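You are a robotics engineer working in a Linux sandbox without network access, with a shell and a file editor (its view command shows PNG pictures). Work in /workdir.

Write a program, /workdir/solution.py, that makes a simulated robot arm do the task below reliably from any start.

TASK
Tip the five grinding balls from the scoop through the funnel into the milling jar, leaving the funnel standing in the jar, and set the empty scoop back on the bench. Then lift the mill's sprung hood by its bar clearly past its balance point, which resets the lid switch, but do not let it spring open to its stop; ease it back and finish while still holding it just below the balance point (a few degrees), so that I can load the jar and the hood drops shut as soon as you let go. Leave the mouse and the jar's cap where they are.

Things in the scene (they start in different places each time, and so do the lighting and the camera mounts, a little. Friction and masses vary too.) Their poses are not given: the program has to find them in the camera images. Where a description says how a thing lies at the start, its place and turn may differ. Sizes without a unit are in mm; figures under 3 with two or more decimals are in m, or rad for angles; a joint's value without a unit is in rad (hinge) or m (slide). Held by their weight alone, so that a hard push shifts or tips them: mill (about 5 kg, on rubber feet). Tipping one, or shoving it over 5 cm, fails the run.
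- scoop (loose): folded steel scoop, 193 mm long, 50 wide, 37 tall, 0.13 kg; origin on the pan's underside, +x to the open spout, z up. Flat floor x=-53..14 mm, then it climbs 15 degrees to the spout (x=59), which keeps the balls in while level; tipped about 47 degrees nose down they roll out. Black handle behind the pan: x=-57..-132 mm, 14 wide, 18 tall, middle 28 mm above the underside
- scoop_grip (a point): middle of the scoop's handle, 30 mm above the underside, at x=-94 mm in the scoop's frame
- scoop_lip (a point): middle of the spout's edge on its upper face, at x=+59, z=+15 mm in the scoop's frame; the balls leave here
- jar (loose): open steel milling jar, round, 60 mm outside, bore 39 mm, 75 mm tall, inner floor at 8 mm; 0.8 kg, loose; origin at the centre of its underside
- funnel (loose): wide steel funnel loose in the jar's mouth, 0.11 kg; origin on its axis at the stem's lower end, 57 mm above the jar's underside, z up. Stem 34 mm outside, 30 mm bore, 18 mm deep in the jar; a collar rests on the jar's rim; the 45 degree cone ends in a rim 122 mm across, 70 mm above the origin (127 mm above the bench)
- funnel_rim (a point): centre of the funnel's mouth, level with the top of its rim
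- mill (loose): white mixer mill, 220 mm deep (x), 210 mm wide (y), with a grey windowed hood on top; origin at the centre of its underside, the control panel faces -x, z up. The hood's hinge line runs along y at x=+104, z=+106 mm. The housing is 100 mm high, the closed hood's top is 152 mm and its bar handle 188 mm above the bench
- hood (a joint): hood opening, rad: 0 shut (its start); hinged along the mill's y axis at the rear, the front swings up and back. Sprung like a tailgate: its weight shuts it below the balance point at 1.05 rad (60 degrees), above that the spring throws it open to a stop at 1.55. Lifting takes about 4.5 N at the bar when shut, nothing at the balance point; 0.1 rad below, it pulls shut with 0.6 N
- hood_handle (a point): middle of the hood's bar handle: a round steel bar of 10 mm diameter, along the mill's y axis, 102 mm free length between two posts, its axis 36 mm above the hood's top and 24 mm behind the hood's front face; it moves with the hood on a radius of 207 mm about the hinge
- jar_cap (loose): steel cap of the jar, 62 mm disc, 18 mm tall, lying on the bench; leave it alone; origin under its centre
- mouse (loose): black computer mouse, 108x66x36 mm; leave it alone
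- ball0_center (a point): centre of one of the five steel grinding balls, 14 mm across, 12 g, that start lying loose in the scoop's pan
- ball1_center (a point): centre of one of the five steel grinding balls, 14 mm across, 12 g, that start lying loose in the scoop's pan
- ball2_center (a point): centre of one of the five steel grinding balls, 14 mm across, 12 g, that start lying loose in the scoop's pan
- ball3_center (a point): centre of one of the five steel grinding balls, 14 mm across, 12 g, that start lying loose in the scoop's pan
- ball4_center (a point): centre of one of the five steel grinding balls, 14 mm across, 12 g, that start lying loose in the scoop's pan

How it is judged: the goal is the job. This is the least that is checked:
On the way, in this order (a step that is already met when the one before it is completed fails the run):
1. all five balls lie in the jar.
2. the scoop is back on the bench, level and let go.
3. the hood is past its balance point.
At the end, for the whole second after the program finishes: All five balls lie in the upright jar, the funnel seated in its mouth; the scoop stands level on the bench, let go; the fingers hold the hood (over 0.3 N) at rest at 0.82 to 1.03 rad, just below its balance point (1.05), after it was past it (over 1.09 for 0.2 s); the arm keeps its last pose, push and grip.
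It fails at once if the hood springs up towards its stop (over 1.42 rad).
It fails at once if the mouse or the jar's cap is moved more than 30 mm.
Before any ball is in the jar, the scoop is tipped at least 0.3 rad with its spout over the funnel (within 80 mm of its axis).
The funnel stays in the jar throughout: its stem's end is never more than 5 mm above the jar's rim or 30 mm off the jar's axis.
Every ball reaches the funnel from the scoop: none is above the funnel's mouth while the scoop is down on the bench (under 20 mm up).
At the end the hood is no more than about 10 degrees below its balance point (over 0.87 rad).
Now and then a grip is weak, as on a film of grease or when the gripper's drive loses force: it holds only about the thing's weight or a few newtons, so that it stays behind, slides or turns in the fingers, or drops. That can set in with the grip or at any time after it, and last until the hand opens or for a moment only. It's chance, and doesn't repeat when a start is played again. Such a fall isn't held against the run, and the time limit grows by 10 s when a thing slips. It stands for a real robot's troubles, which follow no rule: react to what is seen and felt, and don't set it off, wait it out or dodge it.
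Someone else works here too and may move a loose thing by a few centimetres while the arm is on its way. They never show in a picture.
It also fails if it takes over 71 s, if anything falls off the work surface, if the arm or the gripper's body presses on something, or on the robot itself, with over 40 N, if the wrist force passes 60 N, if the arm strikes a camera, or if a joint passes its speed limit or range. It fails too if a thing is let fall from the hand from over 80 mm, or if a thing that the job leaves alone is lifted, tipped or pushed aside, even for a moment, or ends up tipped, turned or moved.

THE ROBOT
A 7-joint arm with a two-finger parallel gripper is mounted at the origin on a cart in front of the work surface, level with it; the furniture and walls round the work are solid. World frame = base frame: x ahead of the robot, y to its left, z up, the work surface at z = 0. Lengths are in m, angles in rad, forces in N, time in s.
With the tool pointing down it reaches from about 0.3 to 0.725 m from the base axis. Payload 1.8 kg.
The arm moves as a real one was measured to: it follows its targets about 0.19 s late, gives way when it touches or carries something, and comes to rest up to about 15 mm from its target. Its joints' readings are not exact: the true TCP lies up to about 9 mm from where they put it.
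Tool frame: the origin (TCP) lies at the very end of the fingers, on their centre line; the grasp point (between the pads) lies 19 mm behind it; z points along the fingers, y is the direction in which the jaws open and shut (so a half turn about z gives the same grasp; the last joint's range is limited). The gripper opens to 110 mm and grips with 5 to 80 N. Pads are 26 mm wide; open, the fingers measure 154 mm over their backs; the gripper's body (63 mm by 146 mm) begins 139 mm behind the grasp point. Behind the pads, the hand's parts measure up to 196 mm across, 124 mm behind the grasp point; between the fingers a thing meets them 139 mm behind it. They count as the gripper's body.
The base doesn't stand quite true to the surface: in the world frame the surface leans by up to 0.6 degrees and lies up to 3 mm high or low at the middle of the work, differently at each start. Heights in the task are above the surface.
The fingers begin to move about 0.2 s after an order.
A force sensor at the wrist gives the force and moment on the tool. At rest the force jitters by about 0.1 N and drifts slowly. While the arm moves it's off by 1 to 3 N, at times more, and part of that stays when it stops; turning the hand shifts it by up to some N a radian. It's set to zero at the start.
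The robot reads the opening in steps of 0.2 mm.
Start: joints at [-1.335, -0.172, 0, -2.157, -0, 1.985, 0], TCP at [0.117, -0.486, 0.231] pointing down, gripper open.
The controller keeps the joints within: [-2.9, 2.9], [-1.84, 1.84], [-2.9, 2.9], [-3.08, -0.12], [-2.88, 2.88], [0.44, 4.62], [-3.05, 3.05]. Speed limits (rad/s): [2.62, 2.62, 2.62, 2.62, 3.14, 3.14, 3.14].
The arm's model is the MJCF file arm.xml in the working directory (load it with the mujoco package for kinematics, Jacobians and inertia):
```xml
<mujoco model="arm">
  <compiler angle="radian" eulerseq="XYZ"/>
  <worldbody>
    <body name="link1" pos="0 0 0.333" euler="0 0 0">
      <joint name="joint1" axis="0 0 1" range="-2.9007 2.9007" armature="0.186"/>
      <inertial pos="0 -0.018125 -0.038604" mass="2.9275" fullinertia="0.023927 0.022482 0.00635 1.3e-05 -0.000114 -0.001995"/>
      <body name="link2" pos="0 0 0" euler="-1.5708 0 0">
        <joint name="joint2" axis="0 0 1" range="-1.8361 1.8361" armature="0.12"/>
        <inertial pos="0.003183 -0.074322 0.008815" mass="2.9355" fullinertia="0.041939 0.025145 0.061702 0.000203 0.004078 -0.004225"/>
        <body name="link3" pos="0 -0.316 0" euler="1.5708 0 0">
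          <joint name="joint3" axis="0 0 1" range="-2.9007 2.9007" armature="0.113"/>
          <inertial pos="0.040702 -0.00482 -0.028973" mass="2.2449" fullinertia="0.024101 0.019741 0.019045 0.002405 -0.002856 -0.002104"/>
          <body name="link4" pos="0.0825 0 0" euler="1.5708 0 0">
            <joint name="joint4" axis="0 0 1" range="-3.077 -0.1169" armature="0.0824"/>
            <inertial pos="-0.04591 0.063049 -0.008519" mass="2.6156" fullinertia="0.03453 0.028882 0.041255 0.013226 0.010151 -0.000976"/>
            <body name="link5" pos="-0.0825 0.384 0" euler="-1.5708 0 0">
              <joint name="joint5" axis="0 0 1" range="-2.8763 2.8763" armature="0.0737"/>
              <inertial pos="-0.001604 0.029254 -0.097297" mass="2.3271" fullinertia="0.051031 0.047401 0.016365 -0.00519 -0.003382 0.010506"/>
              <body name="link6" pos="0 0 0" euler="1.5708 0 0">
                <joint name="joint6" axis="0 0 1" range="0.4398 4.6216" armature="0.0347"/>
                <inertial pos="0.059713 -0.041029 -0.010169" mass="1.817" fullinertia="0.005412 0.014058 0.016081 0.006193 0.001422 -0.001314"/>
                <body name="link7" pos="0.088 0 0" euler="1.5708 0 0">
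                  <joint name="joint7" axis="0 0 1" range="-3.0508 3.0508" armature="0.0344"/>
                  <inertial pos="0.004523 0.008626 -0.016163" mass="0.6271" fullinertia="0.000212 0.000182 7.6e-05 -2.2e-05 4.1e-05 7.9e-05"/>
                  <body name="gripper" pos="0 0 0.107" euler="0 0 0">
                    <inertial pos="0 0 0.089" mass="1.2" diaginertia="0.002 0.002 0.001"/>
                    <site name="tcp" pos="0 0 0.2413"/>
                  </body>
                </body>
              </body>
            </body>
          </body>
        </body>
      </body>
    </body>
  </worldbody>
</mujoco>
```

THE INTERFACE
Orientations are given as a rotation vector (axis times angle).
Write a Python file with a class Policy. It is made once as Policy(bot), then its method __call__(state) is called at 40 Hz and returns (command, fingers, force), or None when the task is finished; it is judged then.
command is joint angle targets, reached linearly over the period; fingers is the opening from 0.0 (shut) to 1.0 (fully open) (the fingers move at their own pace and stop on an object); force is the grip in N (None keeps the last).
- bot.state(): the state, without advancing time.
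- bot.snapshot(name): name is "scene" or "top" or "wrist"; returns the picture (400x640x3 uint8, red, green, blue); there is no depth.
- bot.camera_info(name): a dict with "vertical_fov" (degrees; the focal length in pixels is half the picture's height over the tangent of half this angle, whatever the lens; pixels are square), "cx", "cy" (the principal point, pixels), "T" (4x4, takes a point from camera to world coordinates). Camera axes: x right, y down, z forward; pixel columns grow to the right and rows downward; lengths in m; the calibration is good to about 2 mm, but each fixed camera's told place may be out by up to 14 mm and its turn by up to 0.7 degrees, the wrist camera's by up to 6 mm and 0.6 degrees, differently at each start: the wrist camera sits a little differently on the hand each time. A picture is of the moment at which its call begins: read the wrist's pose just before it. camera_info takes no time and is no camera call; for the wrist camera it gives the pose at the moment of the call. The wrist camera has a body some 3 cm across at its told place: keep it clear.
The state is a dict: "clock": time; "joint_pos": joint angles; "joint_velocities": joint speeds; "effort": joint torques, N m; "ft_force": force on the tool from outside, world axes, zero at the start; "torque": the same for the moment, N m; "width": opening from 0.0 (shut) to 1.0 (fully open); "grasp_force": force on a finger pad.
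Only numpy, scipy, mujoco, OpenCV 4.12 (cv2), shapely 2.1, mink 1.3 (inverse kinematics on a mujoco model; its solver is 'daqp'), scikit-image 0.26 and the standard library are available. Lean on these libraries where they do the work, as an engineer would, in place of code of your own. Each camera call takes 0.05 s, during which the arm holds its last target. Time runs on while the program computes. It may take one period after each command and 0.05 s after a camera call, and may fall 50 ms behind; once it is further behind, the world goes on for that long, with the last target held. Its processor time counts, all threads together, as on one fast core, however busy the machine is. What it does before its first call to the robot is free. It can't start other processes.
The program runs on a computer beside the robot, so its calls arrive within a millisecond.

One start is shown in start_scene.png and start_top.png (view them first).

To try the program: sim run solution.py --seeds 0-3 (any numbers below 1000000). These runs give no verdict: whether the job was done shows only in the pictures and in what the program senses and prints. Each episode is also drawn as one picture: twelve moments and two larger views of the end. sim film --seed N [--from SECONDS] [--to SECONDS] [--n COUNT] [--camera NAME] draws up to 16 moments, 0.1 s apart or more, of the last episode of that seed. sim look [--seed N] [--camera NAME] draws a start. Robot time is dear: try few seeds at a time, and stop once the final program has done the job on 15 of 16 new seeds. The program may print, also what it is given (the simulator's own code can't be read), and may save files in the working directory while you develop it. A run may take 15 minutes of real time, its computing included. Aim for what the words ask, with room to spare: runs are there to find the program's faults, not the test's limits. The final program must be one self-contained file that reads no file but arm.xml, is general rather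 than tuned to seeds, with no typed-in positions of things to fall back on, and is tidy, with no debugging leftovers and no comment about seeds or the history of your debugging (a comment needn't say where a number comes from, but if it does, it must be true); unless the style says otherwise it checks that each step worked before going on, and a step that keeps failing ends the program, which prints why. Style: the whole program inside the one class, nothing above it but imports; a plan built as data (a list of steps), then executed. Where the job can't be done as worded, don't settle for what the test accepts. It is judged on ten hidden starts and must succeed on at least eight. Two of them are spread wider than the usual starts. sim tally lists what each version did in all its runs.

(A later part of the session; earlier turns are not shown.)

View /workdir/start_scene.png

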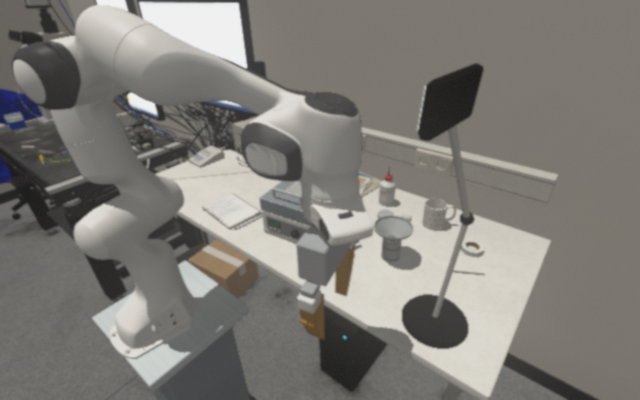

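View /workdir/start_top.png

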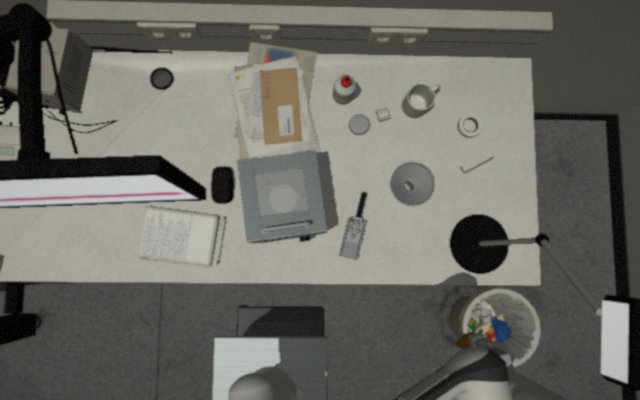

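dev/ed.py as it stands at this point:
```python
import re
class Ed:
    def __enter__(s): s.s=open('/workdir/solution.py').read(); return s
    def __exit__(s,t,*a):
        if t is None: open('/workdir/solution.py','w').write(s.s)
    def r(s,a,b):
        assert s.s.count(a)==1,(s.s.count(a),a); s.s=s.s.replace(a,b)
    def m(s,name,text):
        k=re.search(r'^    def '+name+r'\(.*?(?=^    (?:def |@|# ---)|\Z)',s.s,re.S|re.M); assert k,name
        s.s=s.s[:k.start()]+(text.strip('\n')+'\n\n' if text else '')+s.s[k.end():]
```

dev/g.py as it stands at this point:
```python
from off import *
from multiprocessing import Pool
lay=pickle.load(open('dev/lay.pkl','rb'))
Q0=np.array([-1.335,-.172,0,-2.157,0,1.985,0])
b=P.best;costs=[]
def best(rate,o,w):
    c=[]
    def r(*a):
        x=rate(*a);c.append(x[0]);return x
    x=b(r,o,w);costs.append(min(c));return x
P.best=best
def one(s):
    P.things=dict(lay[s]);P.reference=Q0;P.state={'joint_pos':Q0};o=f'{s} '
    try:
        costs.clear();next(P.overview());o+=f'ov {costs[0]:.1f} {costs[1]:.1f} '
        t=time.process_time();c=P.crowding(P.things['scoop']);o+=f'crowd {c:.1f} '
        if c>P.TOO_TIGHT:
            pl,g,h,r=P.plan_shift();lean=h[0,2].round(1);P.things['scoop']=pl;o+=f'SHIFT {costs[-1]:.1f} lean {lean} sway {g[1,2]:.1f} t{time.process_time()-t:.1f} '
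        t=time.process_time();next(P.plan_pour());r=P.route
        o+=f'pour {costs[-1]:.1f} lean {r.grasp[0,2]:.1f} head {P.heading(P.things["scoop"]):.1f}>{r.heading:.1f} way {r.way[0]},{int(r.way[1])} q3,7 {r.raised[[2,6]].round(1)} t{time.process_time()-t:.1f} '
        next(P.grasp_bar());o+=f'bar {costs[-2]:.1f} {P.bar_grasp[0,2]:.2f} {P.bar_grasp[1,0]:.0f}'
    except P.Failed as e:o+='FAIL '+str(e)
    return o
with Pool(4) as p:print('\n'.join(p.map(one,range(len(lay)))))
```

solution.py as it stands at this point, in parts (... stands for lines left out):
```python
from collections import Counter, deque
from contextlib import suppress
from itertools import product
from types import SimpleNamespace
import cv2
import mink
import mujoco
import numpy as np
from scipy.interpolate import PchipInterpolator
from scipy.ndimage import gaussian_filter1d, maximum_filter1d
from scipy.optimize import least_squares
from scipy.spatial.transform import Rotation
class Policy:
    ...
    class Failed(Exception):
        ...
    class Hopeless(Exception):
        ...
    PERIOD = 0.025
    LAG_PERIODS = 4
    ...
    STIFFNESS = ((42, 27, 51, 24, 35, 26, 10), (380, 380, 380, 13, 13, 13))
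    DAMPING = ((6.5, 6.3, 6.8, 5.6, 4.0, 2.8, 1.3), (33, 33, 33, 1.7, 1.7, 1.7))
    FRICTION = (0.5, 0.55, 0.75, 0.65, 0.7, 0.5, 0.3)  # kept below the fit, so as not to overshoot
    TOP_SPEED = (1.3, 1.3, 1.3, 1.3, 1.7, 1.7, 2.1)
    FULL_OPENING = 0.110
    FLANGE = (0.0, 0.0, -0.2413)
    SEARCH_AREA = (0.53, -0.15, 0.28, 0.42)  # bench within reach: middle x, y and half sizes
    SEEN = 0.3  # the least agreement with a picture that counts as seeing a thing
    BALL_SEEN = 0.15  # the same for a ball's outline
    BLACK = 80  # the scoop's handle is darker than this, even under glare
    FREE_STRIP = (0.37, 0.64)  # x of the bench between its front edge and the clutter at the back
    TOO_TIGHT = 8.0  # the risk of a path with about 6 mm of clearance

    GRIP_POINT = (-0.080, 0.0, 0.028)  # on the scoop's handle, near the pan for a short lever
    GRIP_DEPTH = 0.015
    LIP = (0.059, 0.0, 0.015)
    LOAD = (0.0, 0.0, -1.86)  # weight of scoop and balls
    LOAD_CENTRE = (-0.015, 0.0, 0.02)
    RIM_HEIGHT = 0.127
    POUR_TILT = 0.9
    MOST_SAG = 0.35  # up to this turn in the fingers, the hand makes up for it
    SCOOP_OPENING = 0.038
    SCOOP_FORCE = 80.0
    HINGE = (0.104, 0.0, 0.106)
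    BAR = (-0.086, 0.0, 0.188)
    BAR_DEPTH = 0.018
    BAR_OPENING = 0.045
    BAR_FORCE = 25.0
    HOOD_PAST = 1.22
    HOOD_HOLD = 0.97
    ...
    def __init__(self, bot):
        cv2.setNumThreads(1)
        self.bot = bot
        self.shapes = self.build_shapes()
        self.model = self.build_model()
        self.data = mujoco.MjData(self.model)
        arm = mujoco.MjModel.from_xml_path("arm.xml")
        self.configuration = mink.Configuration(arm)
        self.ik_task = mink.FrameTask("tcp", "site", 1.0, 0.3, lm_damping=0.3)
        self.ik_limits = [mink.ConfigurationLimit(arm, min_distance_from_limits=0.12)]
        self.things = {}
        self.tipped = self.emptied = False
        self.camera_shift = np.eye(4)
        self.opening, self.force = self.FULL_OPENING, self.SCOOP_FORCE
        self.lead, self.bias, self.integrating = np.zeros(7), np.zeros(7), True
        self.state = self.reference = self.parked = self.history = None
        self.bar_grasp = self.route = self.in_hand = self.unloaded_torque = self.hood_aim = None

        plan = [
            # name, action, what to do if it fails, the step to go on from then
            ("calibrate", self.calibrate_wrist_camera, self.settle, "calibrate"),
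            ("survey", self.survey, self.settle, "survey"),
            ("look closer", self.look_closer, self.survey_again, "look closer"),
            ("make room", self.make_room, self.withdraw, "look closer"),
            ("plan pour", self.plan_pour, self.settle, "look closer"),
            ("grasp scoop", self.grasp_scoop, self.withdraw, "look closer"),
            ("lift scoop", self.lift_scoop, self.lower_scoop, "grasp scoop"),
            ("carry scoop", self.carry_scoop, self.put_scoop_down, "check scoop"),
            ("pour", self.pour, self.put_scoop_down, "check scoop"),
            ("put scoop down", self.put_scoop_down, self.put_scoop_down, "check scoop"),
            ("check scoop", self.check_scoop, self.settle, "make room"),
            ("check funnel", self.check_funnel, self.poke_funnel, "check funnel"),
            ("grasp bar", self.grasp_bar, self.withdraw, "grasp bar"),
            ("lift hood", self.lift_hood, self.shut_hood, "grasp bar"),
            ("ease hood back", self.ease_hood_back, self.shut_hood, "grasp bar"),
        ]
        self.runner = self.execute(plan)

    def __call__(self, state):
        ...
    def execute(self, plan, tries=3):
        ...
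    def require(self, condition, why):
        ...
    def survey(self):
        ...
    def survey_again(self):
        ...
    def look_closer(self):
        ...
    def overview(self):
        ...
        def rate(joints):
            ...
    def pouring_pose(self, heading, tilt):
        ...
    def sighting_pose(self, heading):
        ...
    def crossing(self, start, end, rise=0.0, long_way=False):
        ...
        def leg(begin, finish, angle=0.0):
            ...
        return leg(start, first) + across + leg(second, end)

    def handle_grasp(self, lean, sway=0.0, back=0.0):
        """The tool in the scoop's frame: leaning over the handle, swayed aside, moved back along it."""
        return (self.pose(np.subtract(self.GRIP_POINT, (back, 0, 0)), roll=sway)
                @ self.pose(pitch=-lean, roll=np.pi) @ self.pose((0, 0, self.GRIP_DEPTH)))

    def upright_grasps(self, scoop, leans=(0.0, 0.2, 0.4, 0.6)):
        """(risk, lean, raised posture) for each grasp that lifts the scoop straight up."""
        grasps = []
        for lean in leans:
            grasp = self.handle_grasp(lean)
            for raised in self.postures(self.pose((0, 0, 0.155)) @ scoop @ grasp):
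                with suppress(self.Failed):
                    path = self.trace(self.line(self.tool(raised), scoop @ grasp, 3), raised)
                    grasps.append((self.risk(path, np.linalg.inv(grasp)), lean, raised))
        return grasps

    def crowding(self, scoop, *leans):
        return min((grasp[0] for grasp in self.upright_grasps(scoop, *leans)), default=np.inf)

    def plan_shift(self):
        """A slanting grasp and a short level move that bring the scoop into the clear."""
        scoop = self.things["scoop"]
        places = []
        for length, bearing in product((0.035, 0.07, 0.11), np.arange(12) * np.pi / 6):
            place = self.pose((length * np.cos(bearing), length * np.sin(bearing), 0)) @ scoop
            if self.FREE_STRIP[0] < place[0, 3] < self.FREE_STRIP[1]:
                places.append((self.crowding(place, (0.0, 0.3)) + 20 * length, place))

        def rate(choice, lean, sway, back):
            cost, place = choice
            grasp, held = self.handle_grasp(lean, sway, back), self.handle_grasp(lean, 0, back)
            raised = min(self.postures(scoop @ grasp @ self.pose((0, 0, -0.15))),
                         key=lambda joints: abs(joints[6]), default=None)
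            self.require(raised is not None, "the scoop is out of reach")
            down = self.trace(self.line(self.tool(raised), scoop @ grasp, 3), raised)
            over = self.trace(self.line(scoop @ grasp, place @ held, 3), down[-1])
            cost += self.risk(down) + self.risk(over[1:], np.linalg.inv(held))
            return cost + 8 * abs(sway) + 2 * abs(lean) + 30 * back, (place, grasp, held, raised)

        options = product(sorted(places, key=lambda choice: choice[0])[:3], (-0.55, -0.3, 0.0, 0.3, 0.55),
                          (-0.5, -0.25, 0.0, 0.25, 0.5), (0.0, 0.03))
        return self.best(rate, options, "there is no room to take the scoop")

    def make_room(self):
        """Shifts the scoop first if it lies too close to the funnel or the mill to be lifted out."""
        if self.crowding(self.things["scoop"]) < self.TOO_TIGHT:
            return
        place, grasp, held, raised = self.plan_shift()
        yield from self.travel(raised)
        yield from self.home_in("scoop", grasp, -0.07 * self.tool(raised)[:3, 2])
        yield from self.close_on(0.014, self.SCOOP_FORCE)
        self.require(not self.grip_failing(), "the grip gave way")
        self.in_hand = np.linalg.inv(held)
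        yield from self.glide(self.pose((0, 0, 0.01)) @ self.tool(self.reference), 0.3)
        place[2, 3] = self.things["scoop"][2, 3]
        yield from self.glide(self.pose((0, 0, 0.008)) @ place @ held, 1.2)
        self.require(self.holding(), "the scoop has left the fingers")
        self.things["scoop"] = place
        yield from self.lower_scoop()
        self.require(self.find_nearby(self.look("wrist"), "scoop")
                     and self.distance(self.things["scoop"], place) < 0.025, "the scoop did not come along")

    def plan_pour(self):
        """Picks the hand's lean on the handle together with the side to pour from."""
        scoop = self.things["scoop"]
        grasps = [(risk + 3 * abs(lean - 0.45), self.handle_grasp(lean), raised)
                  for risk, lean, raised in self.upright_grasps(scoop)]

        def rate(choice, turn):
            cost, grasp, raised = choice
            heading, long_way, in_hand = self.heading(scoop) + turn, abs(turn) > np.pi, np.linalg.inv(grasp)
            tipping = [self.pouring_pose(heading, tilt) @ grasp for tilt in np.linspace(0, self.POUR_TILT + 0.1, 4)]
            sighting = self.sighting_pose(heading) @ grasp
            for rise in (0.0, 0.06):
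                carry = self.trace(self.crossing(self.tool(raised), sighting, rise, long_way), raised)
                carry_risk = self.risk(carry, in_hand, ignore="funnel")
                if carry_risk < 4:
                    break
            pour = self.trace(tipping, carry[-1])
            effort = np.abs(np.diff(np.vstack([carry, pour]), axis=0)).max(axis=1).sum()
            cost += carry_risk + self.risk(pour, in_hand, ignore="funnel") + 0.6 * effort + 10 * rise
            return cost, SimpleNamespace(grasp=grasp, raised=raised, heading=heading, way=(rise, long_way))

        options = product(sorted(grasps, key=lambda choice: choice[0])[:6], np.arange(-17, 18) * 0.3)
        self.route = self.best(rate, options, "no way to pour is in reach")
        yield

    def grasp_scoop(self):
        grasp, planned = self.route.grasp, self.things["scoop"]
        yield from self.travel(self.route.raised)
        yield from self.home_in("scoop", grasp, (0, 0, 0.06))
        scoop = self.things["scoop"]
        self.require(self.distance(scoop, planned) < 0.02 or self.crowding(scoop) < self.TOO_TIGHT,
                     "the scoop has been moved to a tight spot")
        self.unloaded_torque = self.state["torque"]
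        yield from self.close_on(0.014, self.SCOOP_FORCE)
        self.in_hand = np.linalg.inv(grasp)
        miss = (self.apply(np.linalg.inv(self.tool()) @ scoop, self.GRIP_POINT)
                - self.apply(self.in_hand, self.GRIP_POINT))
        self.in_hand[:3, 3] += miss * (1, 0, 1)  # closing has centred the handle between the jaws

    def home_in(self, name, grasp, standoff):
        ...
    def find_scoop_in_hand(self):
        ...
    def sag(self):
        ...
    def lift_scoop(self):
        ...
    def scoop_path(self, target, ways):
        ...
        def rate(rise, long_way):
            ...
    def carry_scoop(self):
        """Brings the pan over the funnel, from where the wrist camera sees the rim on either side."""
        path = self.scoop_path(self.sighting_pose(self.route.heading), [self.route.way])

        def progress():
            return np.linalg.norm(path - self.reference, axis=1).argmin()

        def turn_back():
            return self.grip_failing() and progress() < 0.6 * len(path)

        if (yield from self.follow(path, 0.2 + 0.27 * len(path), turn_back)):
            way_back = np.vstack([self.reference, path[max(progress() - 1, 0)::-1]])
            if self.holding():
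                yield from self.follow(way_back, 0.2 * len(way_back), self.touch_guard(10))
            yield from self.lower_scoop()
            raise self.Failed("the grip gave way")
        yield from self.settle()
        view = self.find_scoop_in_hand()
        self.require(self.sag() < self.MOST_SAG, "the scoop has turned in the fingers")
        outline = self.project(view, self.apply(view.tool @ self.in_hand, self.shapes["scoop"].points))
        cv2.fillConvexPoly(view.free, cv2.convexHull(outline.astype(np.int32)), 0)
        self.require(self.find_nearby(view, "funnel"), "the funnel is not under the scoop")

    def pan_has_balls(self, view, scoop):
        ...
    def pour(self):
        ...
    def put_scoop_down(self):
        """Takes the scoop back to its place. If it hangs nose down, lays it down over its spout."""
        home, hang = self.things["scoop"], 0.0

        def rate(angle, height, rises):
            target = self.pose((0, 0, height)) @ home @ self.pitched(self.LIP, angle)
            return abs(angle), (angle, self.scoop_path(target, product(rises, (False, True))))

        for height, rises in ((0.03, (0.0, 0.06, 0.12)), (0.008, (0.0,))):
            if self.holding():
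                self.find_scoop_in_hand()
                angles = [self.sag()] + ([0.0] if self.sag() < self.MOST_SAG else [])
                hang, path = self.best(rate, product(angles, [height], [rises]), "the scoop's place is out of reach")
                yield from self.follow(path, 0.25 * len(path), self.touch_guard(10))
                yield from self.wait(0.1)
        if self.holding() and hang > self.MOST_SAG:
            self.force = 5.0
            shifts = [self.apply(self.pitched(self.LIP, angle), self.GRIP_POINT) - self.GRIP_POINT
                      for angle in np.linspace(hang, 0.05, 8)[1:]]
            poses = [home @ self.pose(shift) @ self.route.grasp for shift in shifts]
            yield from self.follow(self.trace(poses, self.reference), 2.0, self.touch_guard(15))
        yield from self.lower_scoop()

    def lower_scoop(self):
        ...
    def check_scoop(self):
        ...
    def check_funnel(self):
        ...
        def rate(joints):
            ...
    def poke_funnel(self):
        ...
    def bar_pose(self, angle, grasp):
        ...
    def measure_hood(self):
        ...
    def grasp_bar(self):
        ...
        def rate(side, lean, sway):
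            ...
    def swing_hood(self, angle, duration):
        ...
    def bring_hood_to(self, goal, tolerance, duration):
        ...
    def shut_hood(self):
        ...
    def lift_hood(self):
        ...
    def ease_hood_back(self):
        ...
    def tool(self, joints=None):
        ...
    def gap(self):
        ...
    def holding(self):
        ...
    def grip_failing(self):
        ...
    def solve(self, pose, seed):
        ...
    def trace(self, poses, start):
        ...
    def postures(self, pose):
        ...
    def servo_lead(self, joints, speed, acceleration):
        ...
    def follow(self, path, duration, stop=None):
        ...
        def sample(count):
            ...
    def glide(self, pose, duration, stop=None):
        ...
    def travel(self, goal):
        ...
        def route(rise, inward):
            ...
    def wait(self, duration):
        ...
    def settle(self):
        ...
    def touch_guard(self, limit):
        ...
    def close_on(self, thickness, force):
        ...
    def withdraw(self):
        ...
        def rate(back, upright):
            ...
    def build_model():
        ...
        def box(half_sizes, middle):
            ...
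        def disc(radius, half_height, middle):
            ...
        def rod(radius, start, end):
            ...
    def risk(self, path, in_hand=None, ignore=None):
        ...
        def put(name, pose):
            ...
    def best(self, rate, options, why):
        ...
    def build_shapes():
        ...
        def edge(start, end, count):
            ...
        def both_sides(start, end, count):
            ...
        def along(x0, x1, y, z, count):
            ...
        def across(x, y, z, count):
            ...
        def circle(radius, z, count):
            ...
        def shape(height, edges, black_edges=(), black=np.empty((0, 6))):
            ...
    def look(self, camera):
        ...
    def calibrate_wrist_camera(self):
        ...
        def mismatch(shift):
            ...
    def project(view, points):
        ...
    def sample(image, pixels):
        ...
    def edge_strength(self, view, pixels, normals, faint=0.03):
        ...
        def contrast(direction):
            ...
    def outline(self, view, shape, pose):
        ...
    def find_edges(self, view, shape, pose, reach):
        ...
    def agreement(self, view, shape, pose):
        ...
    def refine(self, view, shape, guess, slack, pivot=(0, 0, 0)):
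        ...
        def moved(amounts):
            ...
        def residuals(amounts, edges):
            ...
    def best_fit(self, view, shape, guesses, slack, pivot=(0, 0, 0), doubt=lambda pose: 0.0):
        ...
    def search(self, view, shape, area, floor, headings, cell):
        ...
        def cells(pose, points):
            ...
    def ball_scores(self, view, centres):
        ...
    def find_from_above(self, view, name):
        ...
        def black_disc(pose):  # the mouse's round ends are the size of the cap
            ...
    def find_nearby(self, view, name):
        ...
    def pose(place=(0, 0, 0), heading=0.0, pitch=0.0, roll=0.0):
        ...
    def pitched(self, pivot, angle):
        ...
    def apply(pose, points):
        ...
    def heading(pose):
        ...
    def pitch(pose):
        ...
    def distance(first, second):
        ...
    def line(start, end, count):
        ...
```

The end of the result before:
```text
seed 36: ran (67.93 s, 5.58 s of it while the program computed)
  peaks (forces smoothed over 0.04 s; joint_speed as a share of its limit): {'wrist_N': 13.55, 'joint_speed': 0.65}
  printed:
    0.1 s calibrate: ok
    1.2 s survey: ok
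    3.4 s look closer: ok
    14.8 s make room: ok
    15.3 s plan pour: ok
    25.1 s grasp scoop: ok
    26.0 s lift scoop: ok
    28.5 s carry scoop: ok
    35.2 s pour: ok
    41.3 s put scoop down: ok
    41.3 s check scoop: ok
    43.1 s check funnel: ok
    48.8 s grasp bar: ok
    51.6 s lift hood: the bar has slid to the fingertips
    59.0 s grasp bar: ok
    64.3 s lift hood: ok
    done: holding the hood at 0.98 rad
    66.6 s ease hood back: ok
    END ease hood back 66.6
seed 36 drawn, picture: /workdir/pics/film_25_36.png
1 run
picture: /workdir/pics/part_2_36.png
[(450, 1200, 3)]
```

```bash
cd /workdir; sim run solution.py --seeds 1000-1007 > dev/o1.txt; grep -v ': ok' dev/o1.txt
cat > dev/fin.py <<'E'
import re,sys,subprocess,cv2,numpy as np
txt=open(sys.argv[1]).read();ims=[]
for m in re.finditer(r'^seed (\d+): .*?(?=^seed|\Z)',txt,re.S|re.M):
    s=m[1];t=re.search(r'([\d.]+) s check funnel: ok',m[0])
    end=cv2.imread(re.search(rf'seed {s} drawn, picture: (\S+)',txt)[1])[675:]
    j=np.zeros((270,270,3),'u1')
    if t:
        f=subprocess.run(f'sim film --seed {s} --from {t[1]} --to {t[1]} --n 1 --camera wrist',shell=True,capture_output=True,text=True).stdout.split()[-1]
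        g=np.log(cv2.imread(f)[80:170,255:345].mean(2)+10);lo,hi=np.percentile(g[25:65,25:65],[0,99])
        j=cv2.cvtColor(cv2.resize(np.clip((g-lo)/(hi-lo)*220+25,0,255).astype('u1'),(270,270),interpolation=2),8)
    cv2.putText(j,s,(5,25),0,.8,(0,0,255),2);ims.append(np.hstack([j,cv2.resize(end,(720,270),interpolation=3)]))
ims+=[ims[0]*0]*(len(ims)%2)
cv2.imwrite('dev/m.png',np.vstack([np.hstack(ims[i:i+2]) for i in range(0,len(ims),2)]))
E
python dev/fin.py dev/o1.txt
```

View /workdir/dev/m.png

```text
seed 1000: ran (56.03 s, 5.06 s of it while the program computed)
  peaks (forces smoothed over 0.04 s; joint_speed as a share of its limit): {'wrist_N': 5.93, 'joint_speed': 0.32}; upsets: ['mill was moved 30 mm at 7.2 s']
  printed:
    done: holding the hood at 0.99 rad
seed 1001: ran (46.57 s, 4.04 s of it while the program computed)
  peaks (forces smoothed over 0.04 s; joint_speed as a share of its limit): {'wrist_N': 9.97, 'joint_speed': 0.49}; upsets: ['mill was moved 31 mm at 32.2 s']
  printed:
    32.7 s grasp bar: the mill has moved
    done: holding the hood at 0.98 rad
seed 1002: ran (53.93 s, 5.13 s of it while the program computed)
  peaks (forces smoothed over 0.04 s; joint_speed as a share of its limit): {'wrist_N': 5.59, 'joint_speed': 0.53}
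  printed:
    done: holding the hood at 0.97 rad
seed 1003: ran (62.14 s, 5.07 s of it while the program computed)
  peaks (forces smoothed over 0.04 s; joint_speed as a share of its limit): {'wrist_N': 5.91, 'joint_speed': 0.64}; upsets: ['mill was moved 34 mm at 48.8 s']
  printed:
    21.1 s lift scoop: the grip gave way
    done: holding the hood at 0.97 rad
seed 1004: ran (47.55 s, 3.7 s of it while the program computed)
  peaks (forces smoothed over 0.04 s; joint_speed as a share of its limit): {'wrist_N': 5.95, 'joint_speed': 0.53}; upsets: ['mill was moved 32 mm at 32.9 s']
  printed:
    33.7 s grasp bar: the mill has moved
    done: holding the hood at 0.98 rad
seed 1005: ran (44.08 s, 3.6 s of it while the program computed)
  peaks (forces smoothed over 0.04 s; joint_speed as a share of its limit): {'wrist_N': 5.58, 'joint_speed': 0.63}
  printed:
    done: holding the hood at 0.97 rad
seed 1006: ran (50.34 s, 3.72 s of it while the program computed)
  peaks (forces smoothed over 0.04 s; joint_speed as a share of its limit): {'wrist_N': 13.56, 'joint_speed': 0.64}; upsets: ['mill was moved 27 mm at 35.5 s']
  printed:
    35.6 s grasp bar: the fingers met something on the way down
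    done: holding the hood at 0.98 rad
seed 1007: ran (30.64 s, 3.09 s of it while the program computed)
  peaks (forces smoothed over 0.04 s; joint_speed as a share of its limit): {'wrist_N': 4.13, 'joint_speed': 0.49}; upsets: ['mill was moved 19 mm at 14.0 s']
  printed:
    29.1 s check funnel: the funnel is not standing where it was
    stopping, no way to recover from 'check funnel': the funnel is not seen
seed 1000 drawn, picture: /workdir/pics/film_33_1000.png
seed 1001 drawn, picture: /workdir/pics/film_33_1001.png
seed 1002 drawn, picture: /workdir/pics/film_33_1002.png
seed 1003 drawn, picture: /workdir/pics/film_33_1003.png
seed 1004 drawn, picture: /workdir/pics/film_33_1004.png
seed 1005 drawn, picture: /workdir/pics/film_33_1005.png
seed 1006 drawn, picture: /workdir/pics/film_33_1006.png
seed 1007 drawn, picture: /workdir/pics/film_33_1007.png
8 run
```

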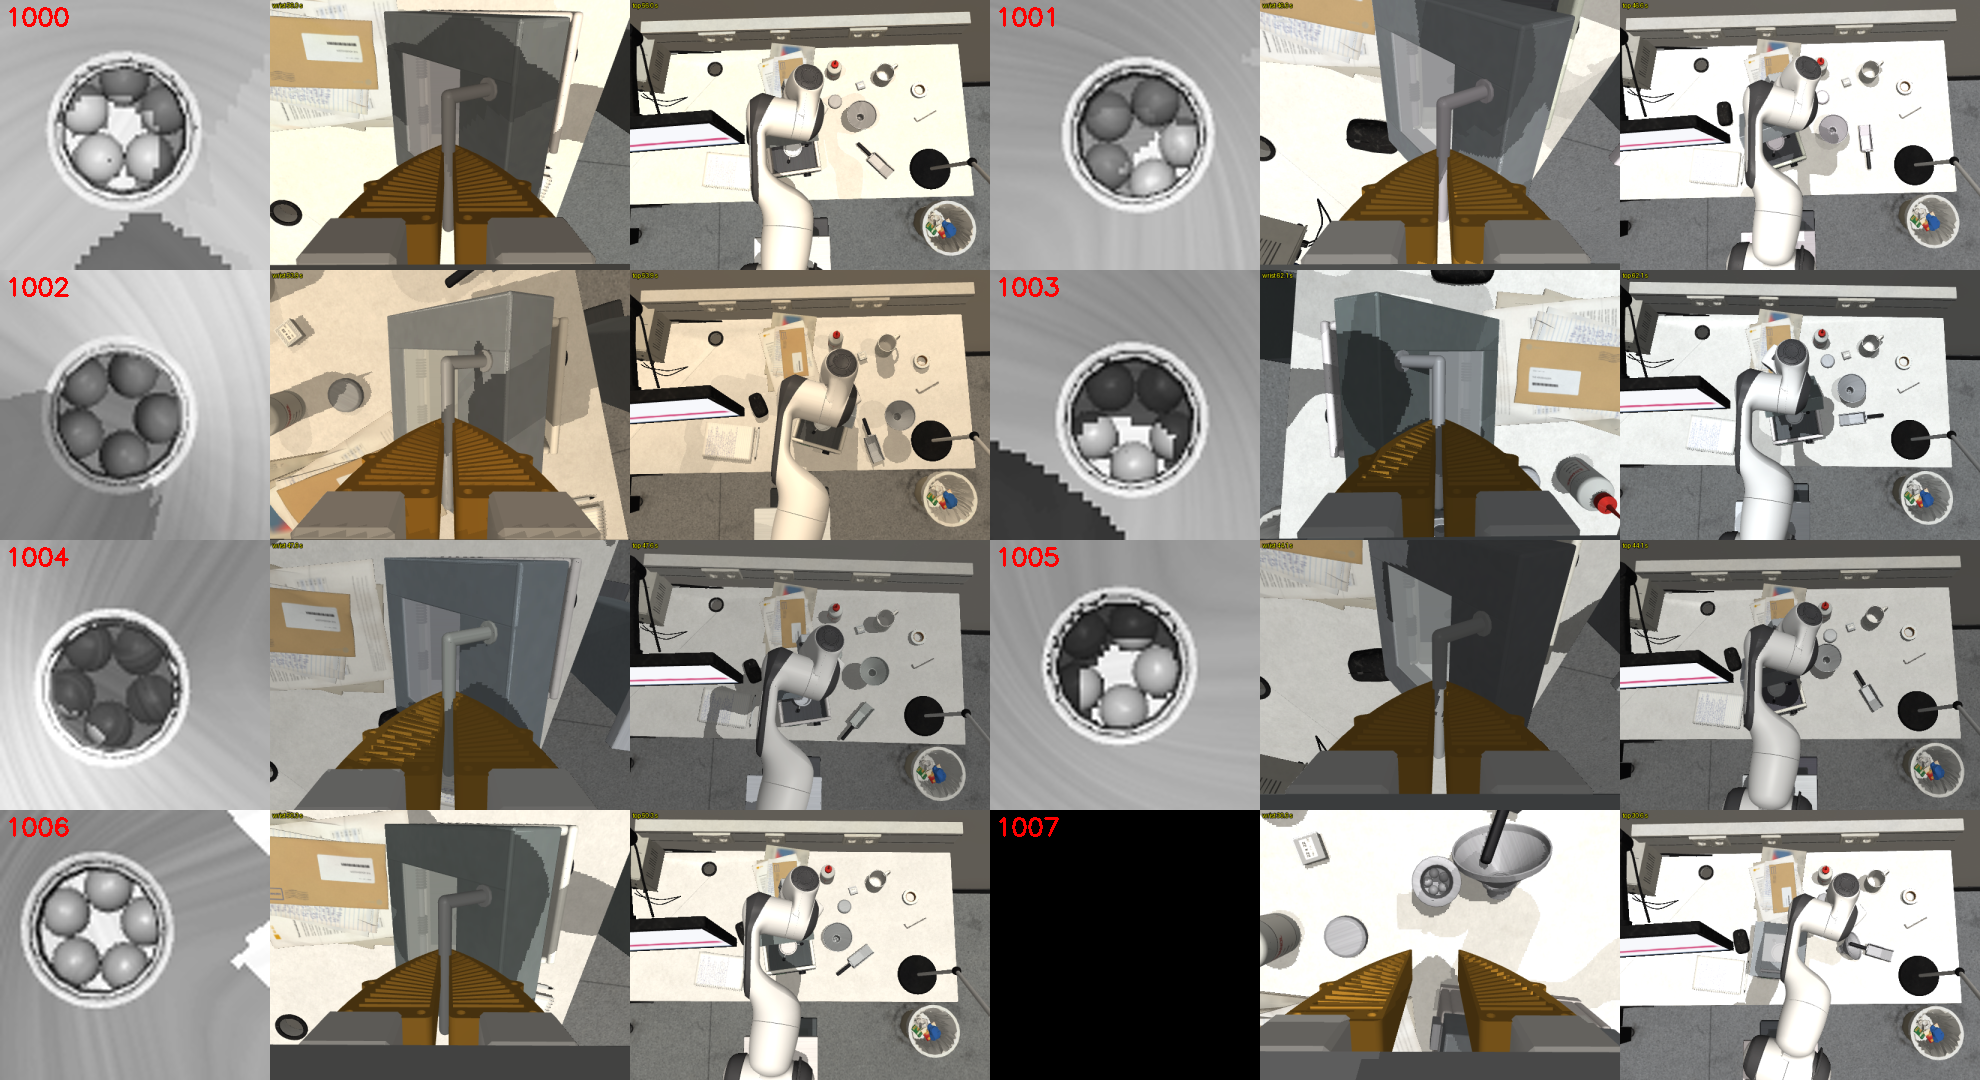

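```bash
cd /workdir; grep -A16 'seed 1007: ' dev/o1.txt; cp $(sim film --seed 1007 --from 21 --to 28.5 --n 16 --camera wrist | cut -d' ' -f2) dev/a.png; cp $(sim film --seed 1007 --from 21 --to 28.5 --n 16 --camera scene | cut -d' ' -f2) dev/m.png
```

View /workdir/dev/a.png

View /workdir/dev/m.png

```text
seed 1007: ran (30.64 s, 3.09 s of it while the program computed)
  peaks (forces smoothed over 0.04 s; joint_speed as a share of its limit): {'wrist_N': 4.13, 'joint_speed': 0.49}; upsets: ['mill was moved 19 mm at 14.0 s']
  printed:
    0.1 s calibrate: ok
    1.1 s survey: ok
    3.5 s look closer: ok
    3.5 s make room: ok
    4.2 s plan pour: ok
    10.8 s grasp scoop: ok
    11.7 s lift scoop: ok
    14.8 s carry scoop: ok
    21.5 s pour: ok
    27.2 s put scoop down: ok
    27.2 s check scoop: ok
    29.1 s check funnel: the funnel is not standing where it was
    stopping, no way to recover from 'check funnel': the funnel is not seen
seed 1000 drawn, picture: /workdir/pics/film_33_1000.png
```

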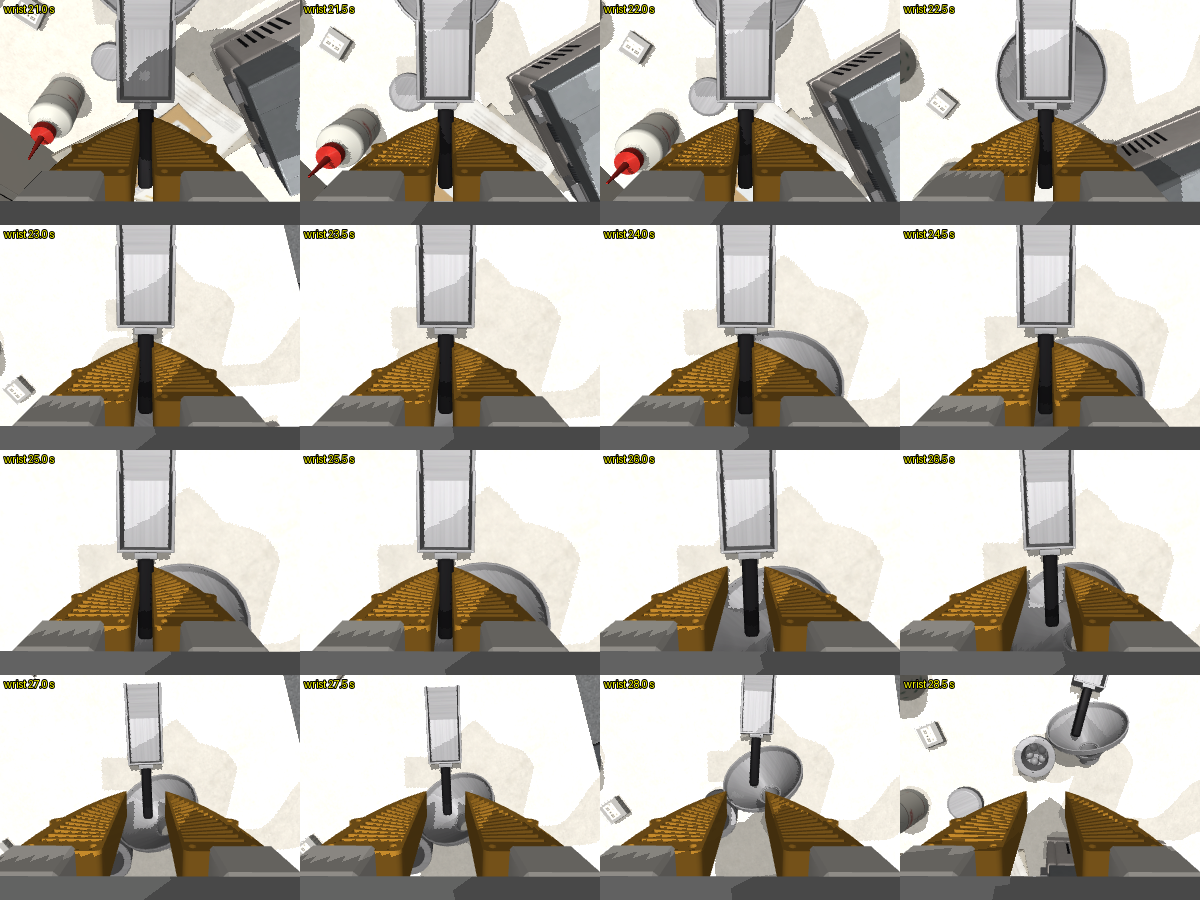

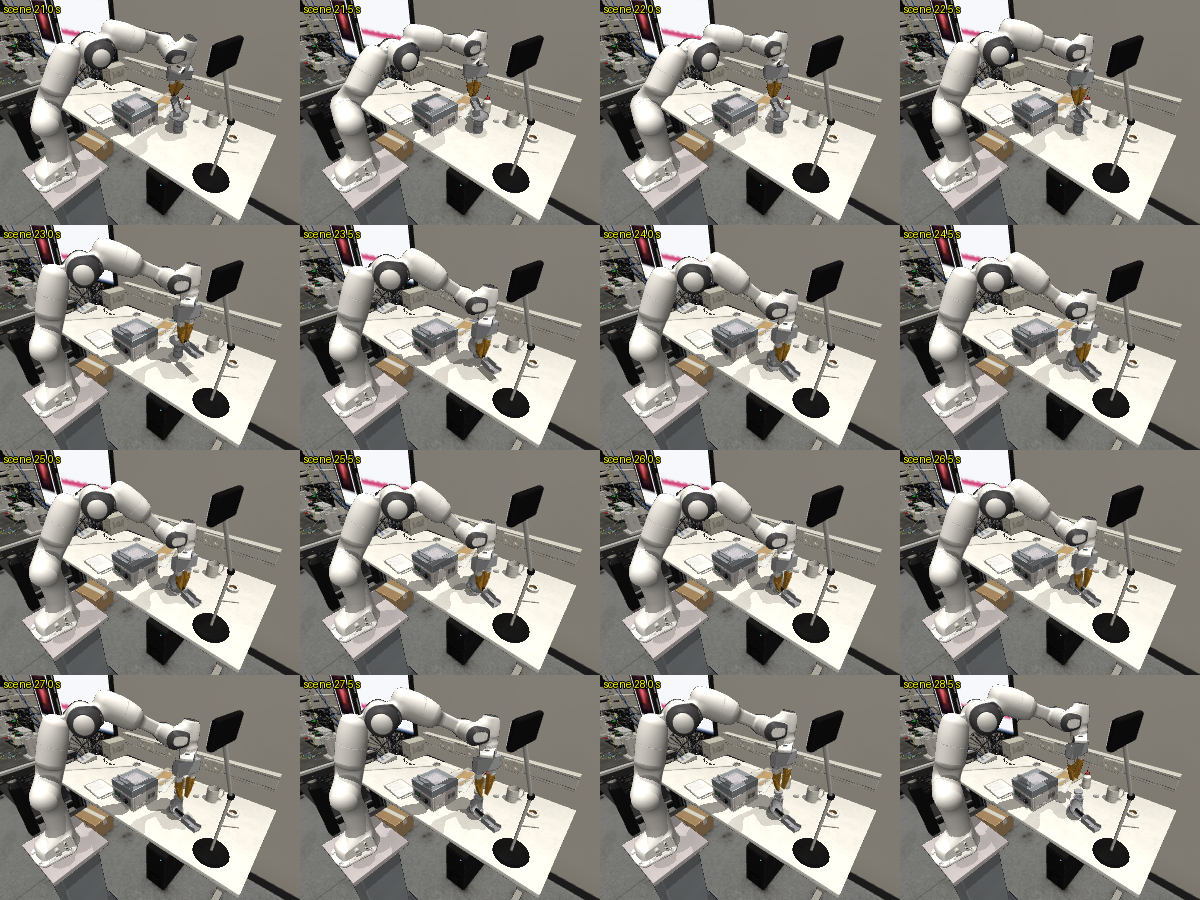

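```bash
cd /workdir; export OMP_NUM_THREADS=1; cat > dev/x.py <<'E'
from ed import Ed
with Ed() as e:
    e.r("TOO_TIGHT = 8.0  # the risk of a path with about 6 mm","TOO_TIGHT = 5.7  # the risk of a path with about 11 mm")
    e.m('upright_grasps','''
    def upright_grasps(self, scoop, place, leans=(0.0, 0.2, 0.4, 0.6)):
        """The grasps that come straight down on the scoop, ease it over to the place and lift it there."""
        grasps = []
        for lean in leans:
            grasp = self.handle_grasp(lean)
            lifted = [self.pose((0, 0, height)) @ place @ grasp for height in (0.03, 0.1, 0.155)]
            for raised in self.postures(self.pose((0, 0, 0.155)) @ scoop @ grasp):
                with suppress(self.Failed):
                    down = self.trace(self.line(self.tool(raised), scoop @ grasp, 2), raised)
                    up = self.trace(lifted, down[-1])
                    risk = max(self.risk(down), self.risk(up[1:], np.linalg.inv(grasp)))
                    grasps.append(SimpleNamespace(risk=risk, lean=lean, grasp=grasp, raised=raised, lifted=up[-1]))
        return grasps
''')
    e.m('crowding','''
    def crowding(self, scoop, place, leans=(0.0, 0.2, 0.4)):
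        return min((choice.risk for choice in self.upright_grasps(scoop, place, leans)), default=np.inf)

    def clear_places(self, lengths):
        """(cost, pose) for the scoop where it is and at the given distances around, best first."""
        scoop = self.things["scoop"]
        around = [self.pose((length * np.cos(bearing), length * np.sin(bearing), 0)) @ scoop
                  for length, bearing in product(lengths, np.arange(10) * np.pi / 5)]
        places = [scoop] + [place for place in around if self.FREE_STRIP[0] < place[0, 3] < self.FREE_STRIP[1]]
        return sorted(((self.crowding(place, place, (0.1,)) + 20 * self.distance(place, scoop), place)
                       for place in places), key=lambda choice: choice[0])
''')
    a=e.s.index("        places = []\n");b=e.s.index("\n        def rate(choice, lean, sway, back)")
    e.s=e.s[:a]+e.s[b:]
    e.r("sorted(places, key=lambda choice: choice[0])[:3]","self.clear_places((0.035, 0.07, 0.11))[:3]")
    e.r('''        """Shifts the scoop first if it lies too close to the funnel or the mill to be lifted out."""
        if self.crowding(self.things["scoop"]) < self.TOO_TIGHT:
            return
''','''        """Picks a clear place to lift from and set down at. Shifts the scoop there if the hand has no room."""
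        scoop = self.things["scoop"]
        for _, place in self.clear_places((0.025, 0.05))[:3]:
            if self.crowding(scoop, place) < self.TOO_TIGHT:
                self.sidestep = place @ np.linalg.inv(scoop)
                return
        self.sidestep = np.eye(4)
''')
    e.r("        self.camera_shift = np.eye(4)\n","        self.camera_shift, self.sidestep = np.eye(4), np.eye(4)\n")
    e.m('plan_pour','''
    def plan_pour(self):
        """Picks the hand's lean on the handle together with the side to pour from."""
        scoop = self.things["scoop"]

        def rate(choice, turn):
            grasp, in_hand = choice.grasp, np.linalg.inv(choice.grasp)
            heading, long_way = self.heading(scoop) + turn, abs(turn) > np.pi
            tipping = [self.pouring_pose(heading, tilt) @ grasp for tilt in np.linspace(0, self.POUR_TILT + 0.1, 4)]
            sighting = self.sighting_pose(heading) @ grasp
            for rise in (0.0, 0.06):
                carry = self.trace(self.crossing(self.tool(choice.lifted), sighting, rise, long_way), choice.lifted)
                carry_risk = self.risk(carry, in_hand, ignore="funnel")
                if carry_risk < 4:
                    break
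            pour = self.trace(tipping, carry[-1])
            risk = choice.risk + carry_risk + self.risk(pour, in_hand, ignore="funnel")
            travel = np.abs(np.diff(np.vstack([carry, pour]), axis=0)).max(axis=1).sum()
            effort = 0.6 * travel + 0.2 * abs(choice.raised[6] - self.reference[6]) + 10 * rise
            return (risk + effort + 3 * abs(choice.lean - 0.45) + 10 * (choice.risk > self.TOO_TIGHT),
                    SimpleNamespace(grasp=grasp, raised=choice.raised, heading=heading, way=(rise, long_way)))

        options = product(self.upright_grasps(scoop, self.sidestep @ scoop), np.arange(-17, 18) * 0.3)
        self.route = self.best(rate, options, "no way to pour is in reach")
        yield
''')
    e.r('''        self.require(self.distance(scoop, planned) < 0.02 or self.crowding(scoop) < self.TOO_TIGHT,
                     "the scoop has been moved to a tight spot")
''','''        if self.distance(scoop, planned) > 0.02:
            self.require(self.crowding(scoop, self.sidestep @ scoop) < self.TOO_TIGHT,
                         "the scoop has been moved to a tight spot")
''')
    e.r('''        path = self.scoop_path(self.sighting_pose(self.route.heading), [self.route.way])
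''','''        clear = self.pose((0, 0, 0.025)) @ self.sidestep @ self.tool(self.reference)
        sighting = self.sighting_pose(self.route.heading) @ np.linalg.inv(self.in_hand)
        path = self.trace([clear] + self.crossing(clear, sighting, *self.route.way), self.reference)
''')
    e.r('''            raise self.Failed("the grip gave way")
''','''            raise self.Failed("the grip gave way")
        self.things["scoop"], self.sidestep = self.sidestep @ self.things["scoop"], np.eye(4)
''')
    e.r("(0.03, (0.0, 0.06, 0.12))","(0.03, (0.0, 0.03, 0.07, 0.12))")
    e.r("Takes the scoop back to its place.","Takes the scoop to its clear place.")
E
python dev/x.py; python - <<'E'
s=open('dev/g.py').read()
a=s.index("        t=time.process_time();c=");b=s.index("        t=time.process_time();next(P.plan_pour")
s=s[:a]+"""        t=time.process_time();sh=next(P.make_room(),1) is None;o+=f'side {np.linalg.norm(P.sidestep[:3,3])*1e3:.0f} t{time.process_time()-t:.1f} '
        if sh:
            pl,g,h,r=P.plan_shift();P.things['scoop']=pl;o+=f'SHIFT {costs[-1]:.1f} '
        pl=P.sidestep@P.things['scoop'];o+=f'land {P.crowding(pl,pl):.1f} '
"""+s[b:]
open('dev/g.py','w').write(s)
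E
python dev/g.py | cut -d' ' -f1,5- | sed 's/q3,7.*\] //; s/ bar.*//' | paste - -
```

```text
0 side 25 t0.1 land 0.1 pour 5.4 lean 0.0 head 2.9>7.4 way 0.0,1 t0.7	1 side 0 t0.5 SHIFT 4.6 land 1.1 pour 3.4 lean 0.2 head 0.3>0.9 way 0.0,0 t0.4
2 side 25 t0.0 land 0.5 pour 2.7 lean 0.2 head 1.7>1.4 way 0.0,0 t0.3	3 side 0 t0.5 SHIFT 3.4 land 0.5 pour 3.1 lean 0.2 head 2.9>4.1 way 0.0,0 t0.2
4 side 0 t0.6 SHIFT 5.3 land 0.7 pour 4.3 lean 0.0 head -2.9>-2.3 way 0.0,0 t0.4	5 side 25 t0.0 land 0.2 pour 5.1 lean 0.0 head -3.0>0.9 way 0.0,1 t0.4
6 side 25 t0.1 land 0.1 pour 3.1 lean 0.0 head 2.3>1.1 way 0.0,0 t0.5	7 side 50 t0.0 land 0.0 pour 5.8 lean 0.0 head -2.3>-2.0 way 0.0,0 t0.4
8 side 25 t0.1 land 0.3 pour 2.4 lean 0.6 head -0.1>0.2 way 0.0,0 t0.5	9 side 25 t0.1 land 0.0 pour 5.1 lean 0.0 head 2.9>7.4 way 0.0,1 t0.3
10 side 0 t0.0 land 0.0 pour 2.4 lean 0.4 head -0.9>0.9 way 0.0,0 t0.5	11 side 25 t0.0 land 0.0 pour 2.8 lean 0.0 head 0.8>0.8 way 0.0,0 t0.5
12 side 50 t0.1 land 0.6 pour 4.1 lean 0.2 head 2.2>1.3 way 0.0,0 t0.5	13 side 25 t0.0 land 0.0 pour 2.0 lean 0.4 head 1.1>0.8 way 0.0,0 t0.4
14 side 25 t0.1 land 0.0 pour 1.9 lean 0.4 head -0.6>0.6 way 0.0,0 t0.3	15 side 0 t0.0 land 0.0 pour 2.1 lean 0.6 head 0.5>0.2 way 0.0,0 t0.4
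16 side 0 t0.0 land 0.1 pour 1.6 lean 0.4 head 0.7>0.7 way 0.0,0 t0.4	17 side 25 t0.0 land 0.0 pour 2.7 lean 0.2 head -1.9>-1.9 way 0.0,0 t0.4
18 side 0 t0.7 SHIFT 3.3 land 0.7 pour 5.7 lean 0.2 head 2.7>4.2 way 0.0,0 t0.7	19 side 0 t0.0 land 0.0 pour 3.3 lean 0.2 head -1.5>1.2 way 0.0,0 t0.5
20 side 0 t0.7 SHIFT 13.5 land 0.0 pour 2.8 lean 0.0 head -2.7>-2.1 way 0.0,0 t0.4	21 side 50 t0.0 land 0.0 pour 1.3 lean 0.4 head 0.5>0.8 way 0.0,0 t0.6
22 side 0 t0.7 SHIFT 7.8 land 0.2 pour 3.3 lean 0.0 head -1.3>-2.2 way 0.0,0 t0.4	23 side 0 t0.0 land 0.0 pour 2.1 lean 0.2 head 0.3>0.9 way 0.0,0 t0.4
24 side 0 t0.6 SHIFT 19.7 land 0.0 pour 3.6 lean 0.0 head -3.0>-2.7 way 0.0,0 t0.2	25 side 0 t0.1 land 0.9 pour 4.6 lean 0.2 head 2.7>1.2 way 0.0,0 t0.5
26 side 25 t0.1 land 0.0 pour 2.5 lean 0.2 head -0.4>0.8 way 0.0,0 t0.5	27 side 0 t0.5 SHIFT 4.5 land 0.5 pour 3.4 lean 0.0 head -0.7>-1.9 way 0.0,0 t0.4
28 side 0 t0.0 land 0.1 pour 1.7 lean 0.4 head 0.6>0.6 way 0.0,0 t0.5	29 side 25 t0.0 land 1.3 pour 6.2 lean 0.0 head -0.8>-2.9 way 0.0,0 t0.5
30 side 0 t0.0 land 0.0 pour 3.2 lean 0.0 head 0.5>1.1 way 0.0,0 t0.4	31 side 50 t0.1 land 0.1 pour 8.1 lean 0.0 head -1.0>1.1 way 0.0,0 t0.5
32 side 50 t0.1 land 0.8 pour 8.4 lean 0.0 head 2.5>4.0 way 0.0,0 t0.5	33 side 25 t0.0 land 0.0 pour 3.4 lean 0.6 head -0.3>0.3 way 0.0,0 t0.4
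34 side 50 t0.1 land 0.0 pour 8.4 lean 0.4 head -1.3>0.8 way 0.0,0 t0.4	35 side 25 t0.1 land 0.7 pour 6.6 lean 0.0 head 2.6>1.1 way 0.0,0 t0.6
36 side 0 t0.8 SHIFT 17.5 land 2.6 pour 8.2 lean 0.0 head 2.7>3.6 way 0.0,0 t0.4	37 side 0 t0.0 land 0.0 pour 2.1 lean 0.2 head 1.4>1.1 way 0.0,0 t0.5
38 side 0 t0.7 SHIFT 4.7 land 0.7 pour 4.6 lean 0.0 head 2.3>1.1 way 0.0,0 t0.7	39 side 0 t0.6 SHIFT 6.3 land 0.0 pour 4.2 lean 0.2 head -2.7>0.9 way 0.0,1 t0.5
40 side 50 t0.1 land 0.7 pour 7.7 lean 0.0 head 2.5>1.0 way 0.0,0 t0.6	41 side 50 t0.0 land 0.0 pour 2.0 lean 0.2 head 1.3>1.3 way 0.0,0 t0.5
42 side 25 t0.1 land 0.3 pour 2.3 lean 0.4 head 0.1>0.7 way 0.0,0 t0.5	43 side 25 t0.1 land 0.3 pour 2.8 lean 0.2 head 1.8>0.9 way 0.0,0 t0.2
44 side 0 t0.7 SHIFT 8.1 land 0.5 pour 3.3 lean 0.4 head 3.0>4.2 way 0.0,0 t0.5	45 side 25 t0.0 land 0.0 pour 1.7 lean 0.4 head 0.5>1.1 way 0.0,0 t0.4
46 side 0 t0.0 land 0.0 pour 3.8 lean 0.0 head -1.2>-2.1 way 0.0,0 t0.4	47 side 0 t0.5 SHIFT 1.9 land 0.0 pour 6.3 lean 0.0 head -1.2>-2.1 way 0.0,0 t0.4
48 side 0 t0.0 land 0.0 pour 1.4 lean 0.4 head 1.5>1.2 way 0.0,0 t0.5	49 side 0 t0.0 land 0.0 pour 3.0 lean 0.4 head -1.5>0.3 way 0.0,0 t0.5
50 side 25 t0.0 land 0.0 pour 2.0 lean 0.2 head 1.3>1.0 way 0.0,0 t0.4	51 side 50 t0.1 land 0.2 pour 6.6 lean 0.4 head 1.3>1.0 way 0.0,0 t0.4
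52 side 0 t0.0 land 0.0 pour 2.6 lean 0.2 head 1.2>0.9 way 0.0,0 t0.4	53 side 50 t0.0 land 0.0 pour 2.6 lean 0.4 head -0.3>-2.1 way 0.0,0 t0.3
54 side 0 t0.1 land 1.1 pour 4.4 lean 0.2 head 2.3>1.1 way 0.0,0 t0.5	55 side 0 t0.8 SHIFT 8.2 land 0.7 pour 3.7 lean 0.4 head 2.3>1.4 way 0.0,0 t0.7
56 side 0 t0.5 SHIFT 71.1 land 0.0 pour 2.1 lean 0.4 head -0.6>0.9 way 0.0,0 t0.5	57 side 0 t0.0 land 0.0 pour 2.3 lean 0.4 head -0.7>0.8 way 0.0,0 t0.4
58 side 0 t0.0 land 0.0 pour 2.1 lean 0.6 head 0.1>0.1 way 0.0,0 t0.4	59 side 0 t0.0 land 0.0 pour 2.0 lean 0.4 head -0.1>0.2 way 0.0,0 t0.4
```

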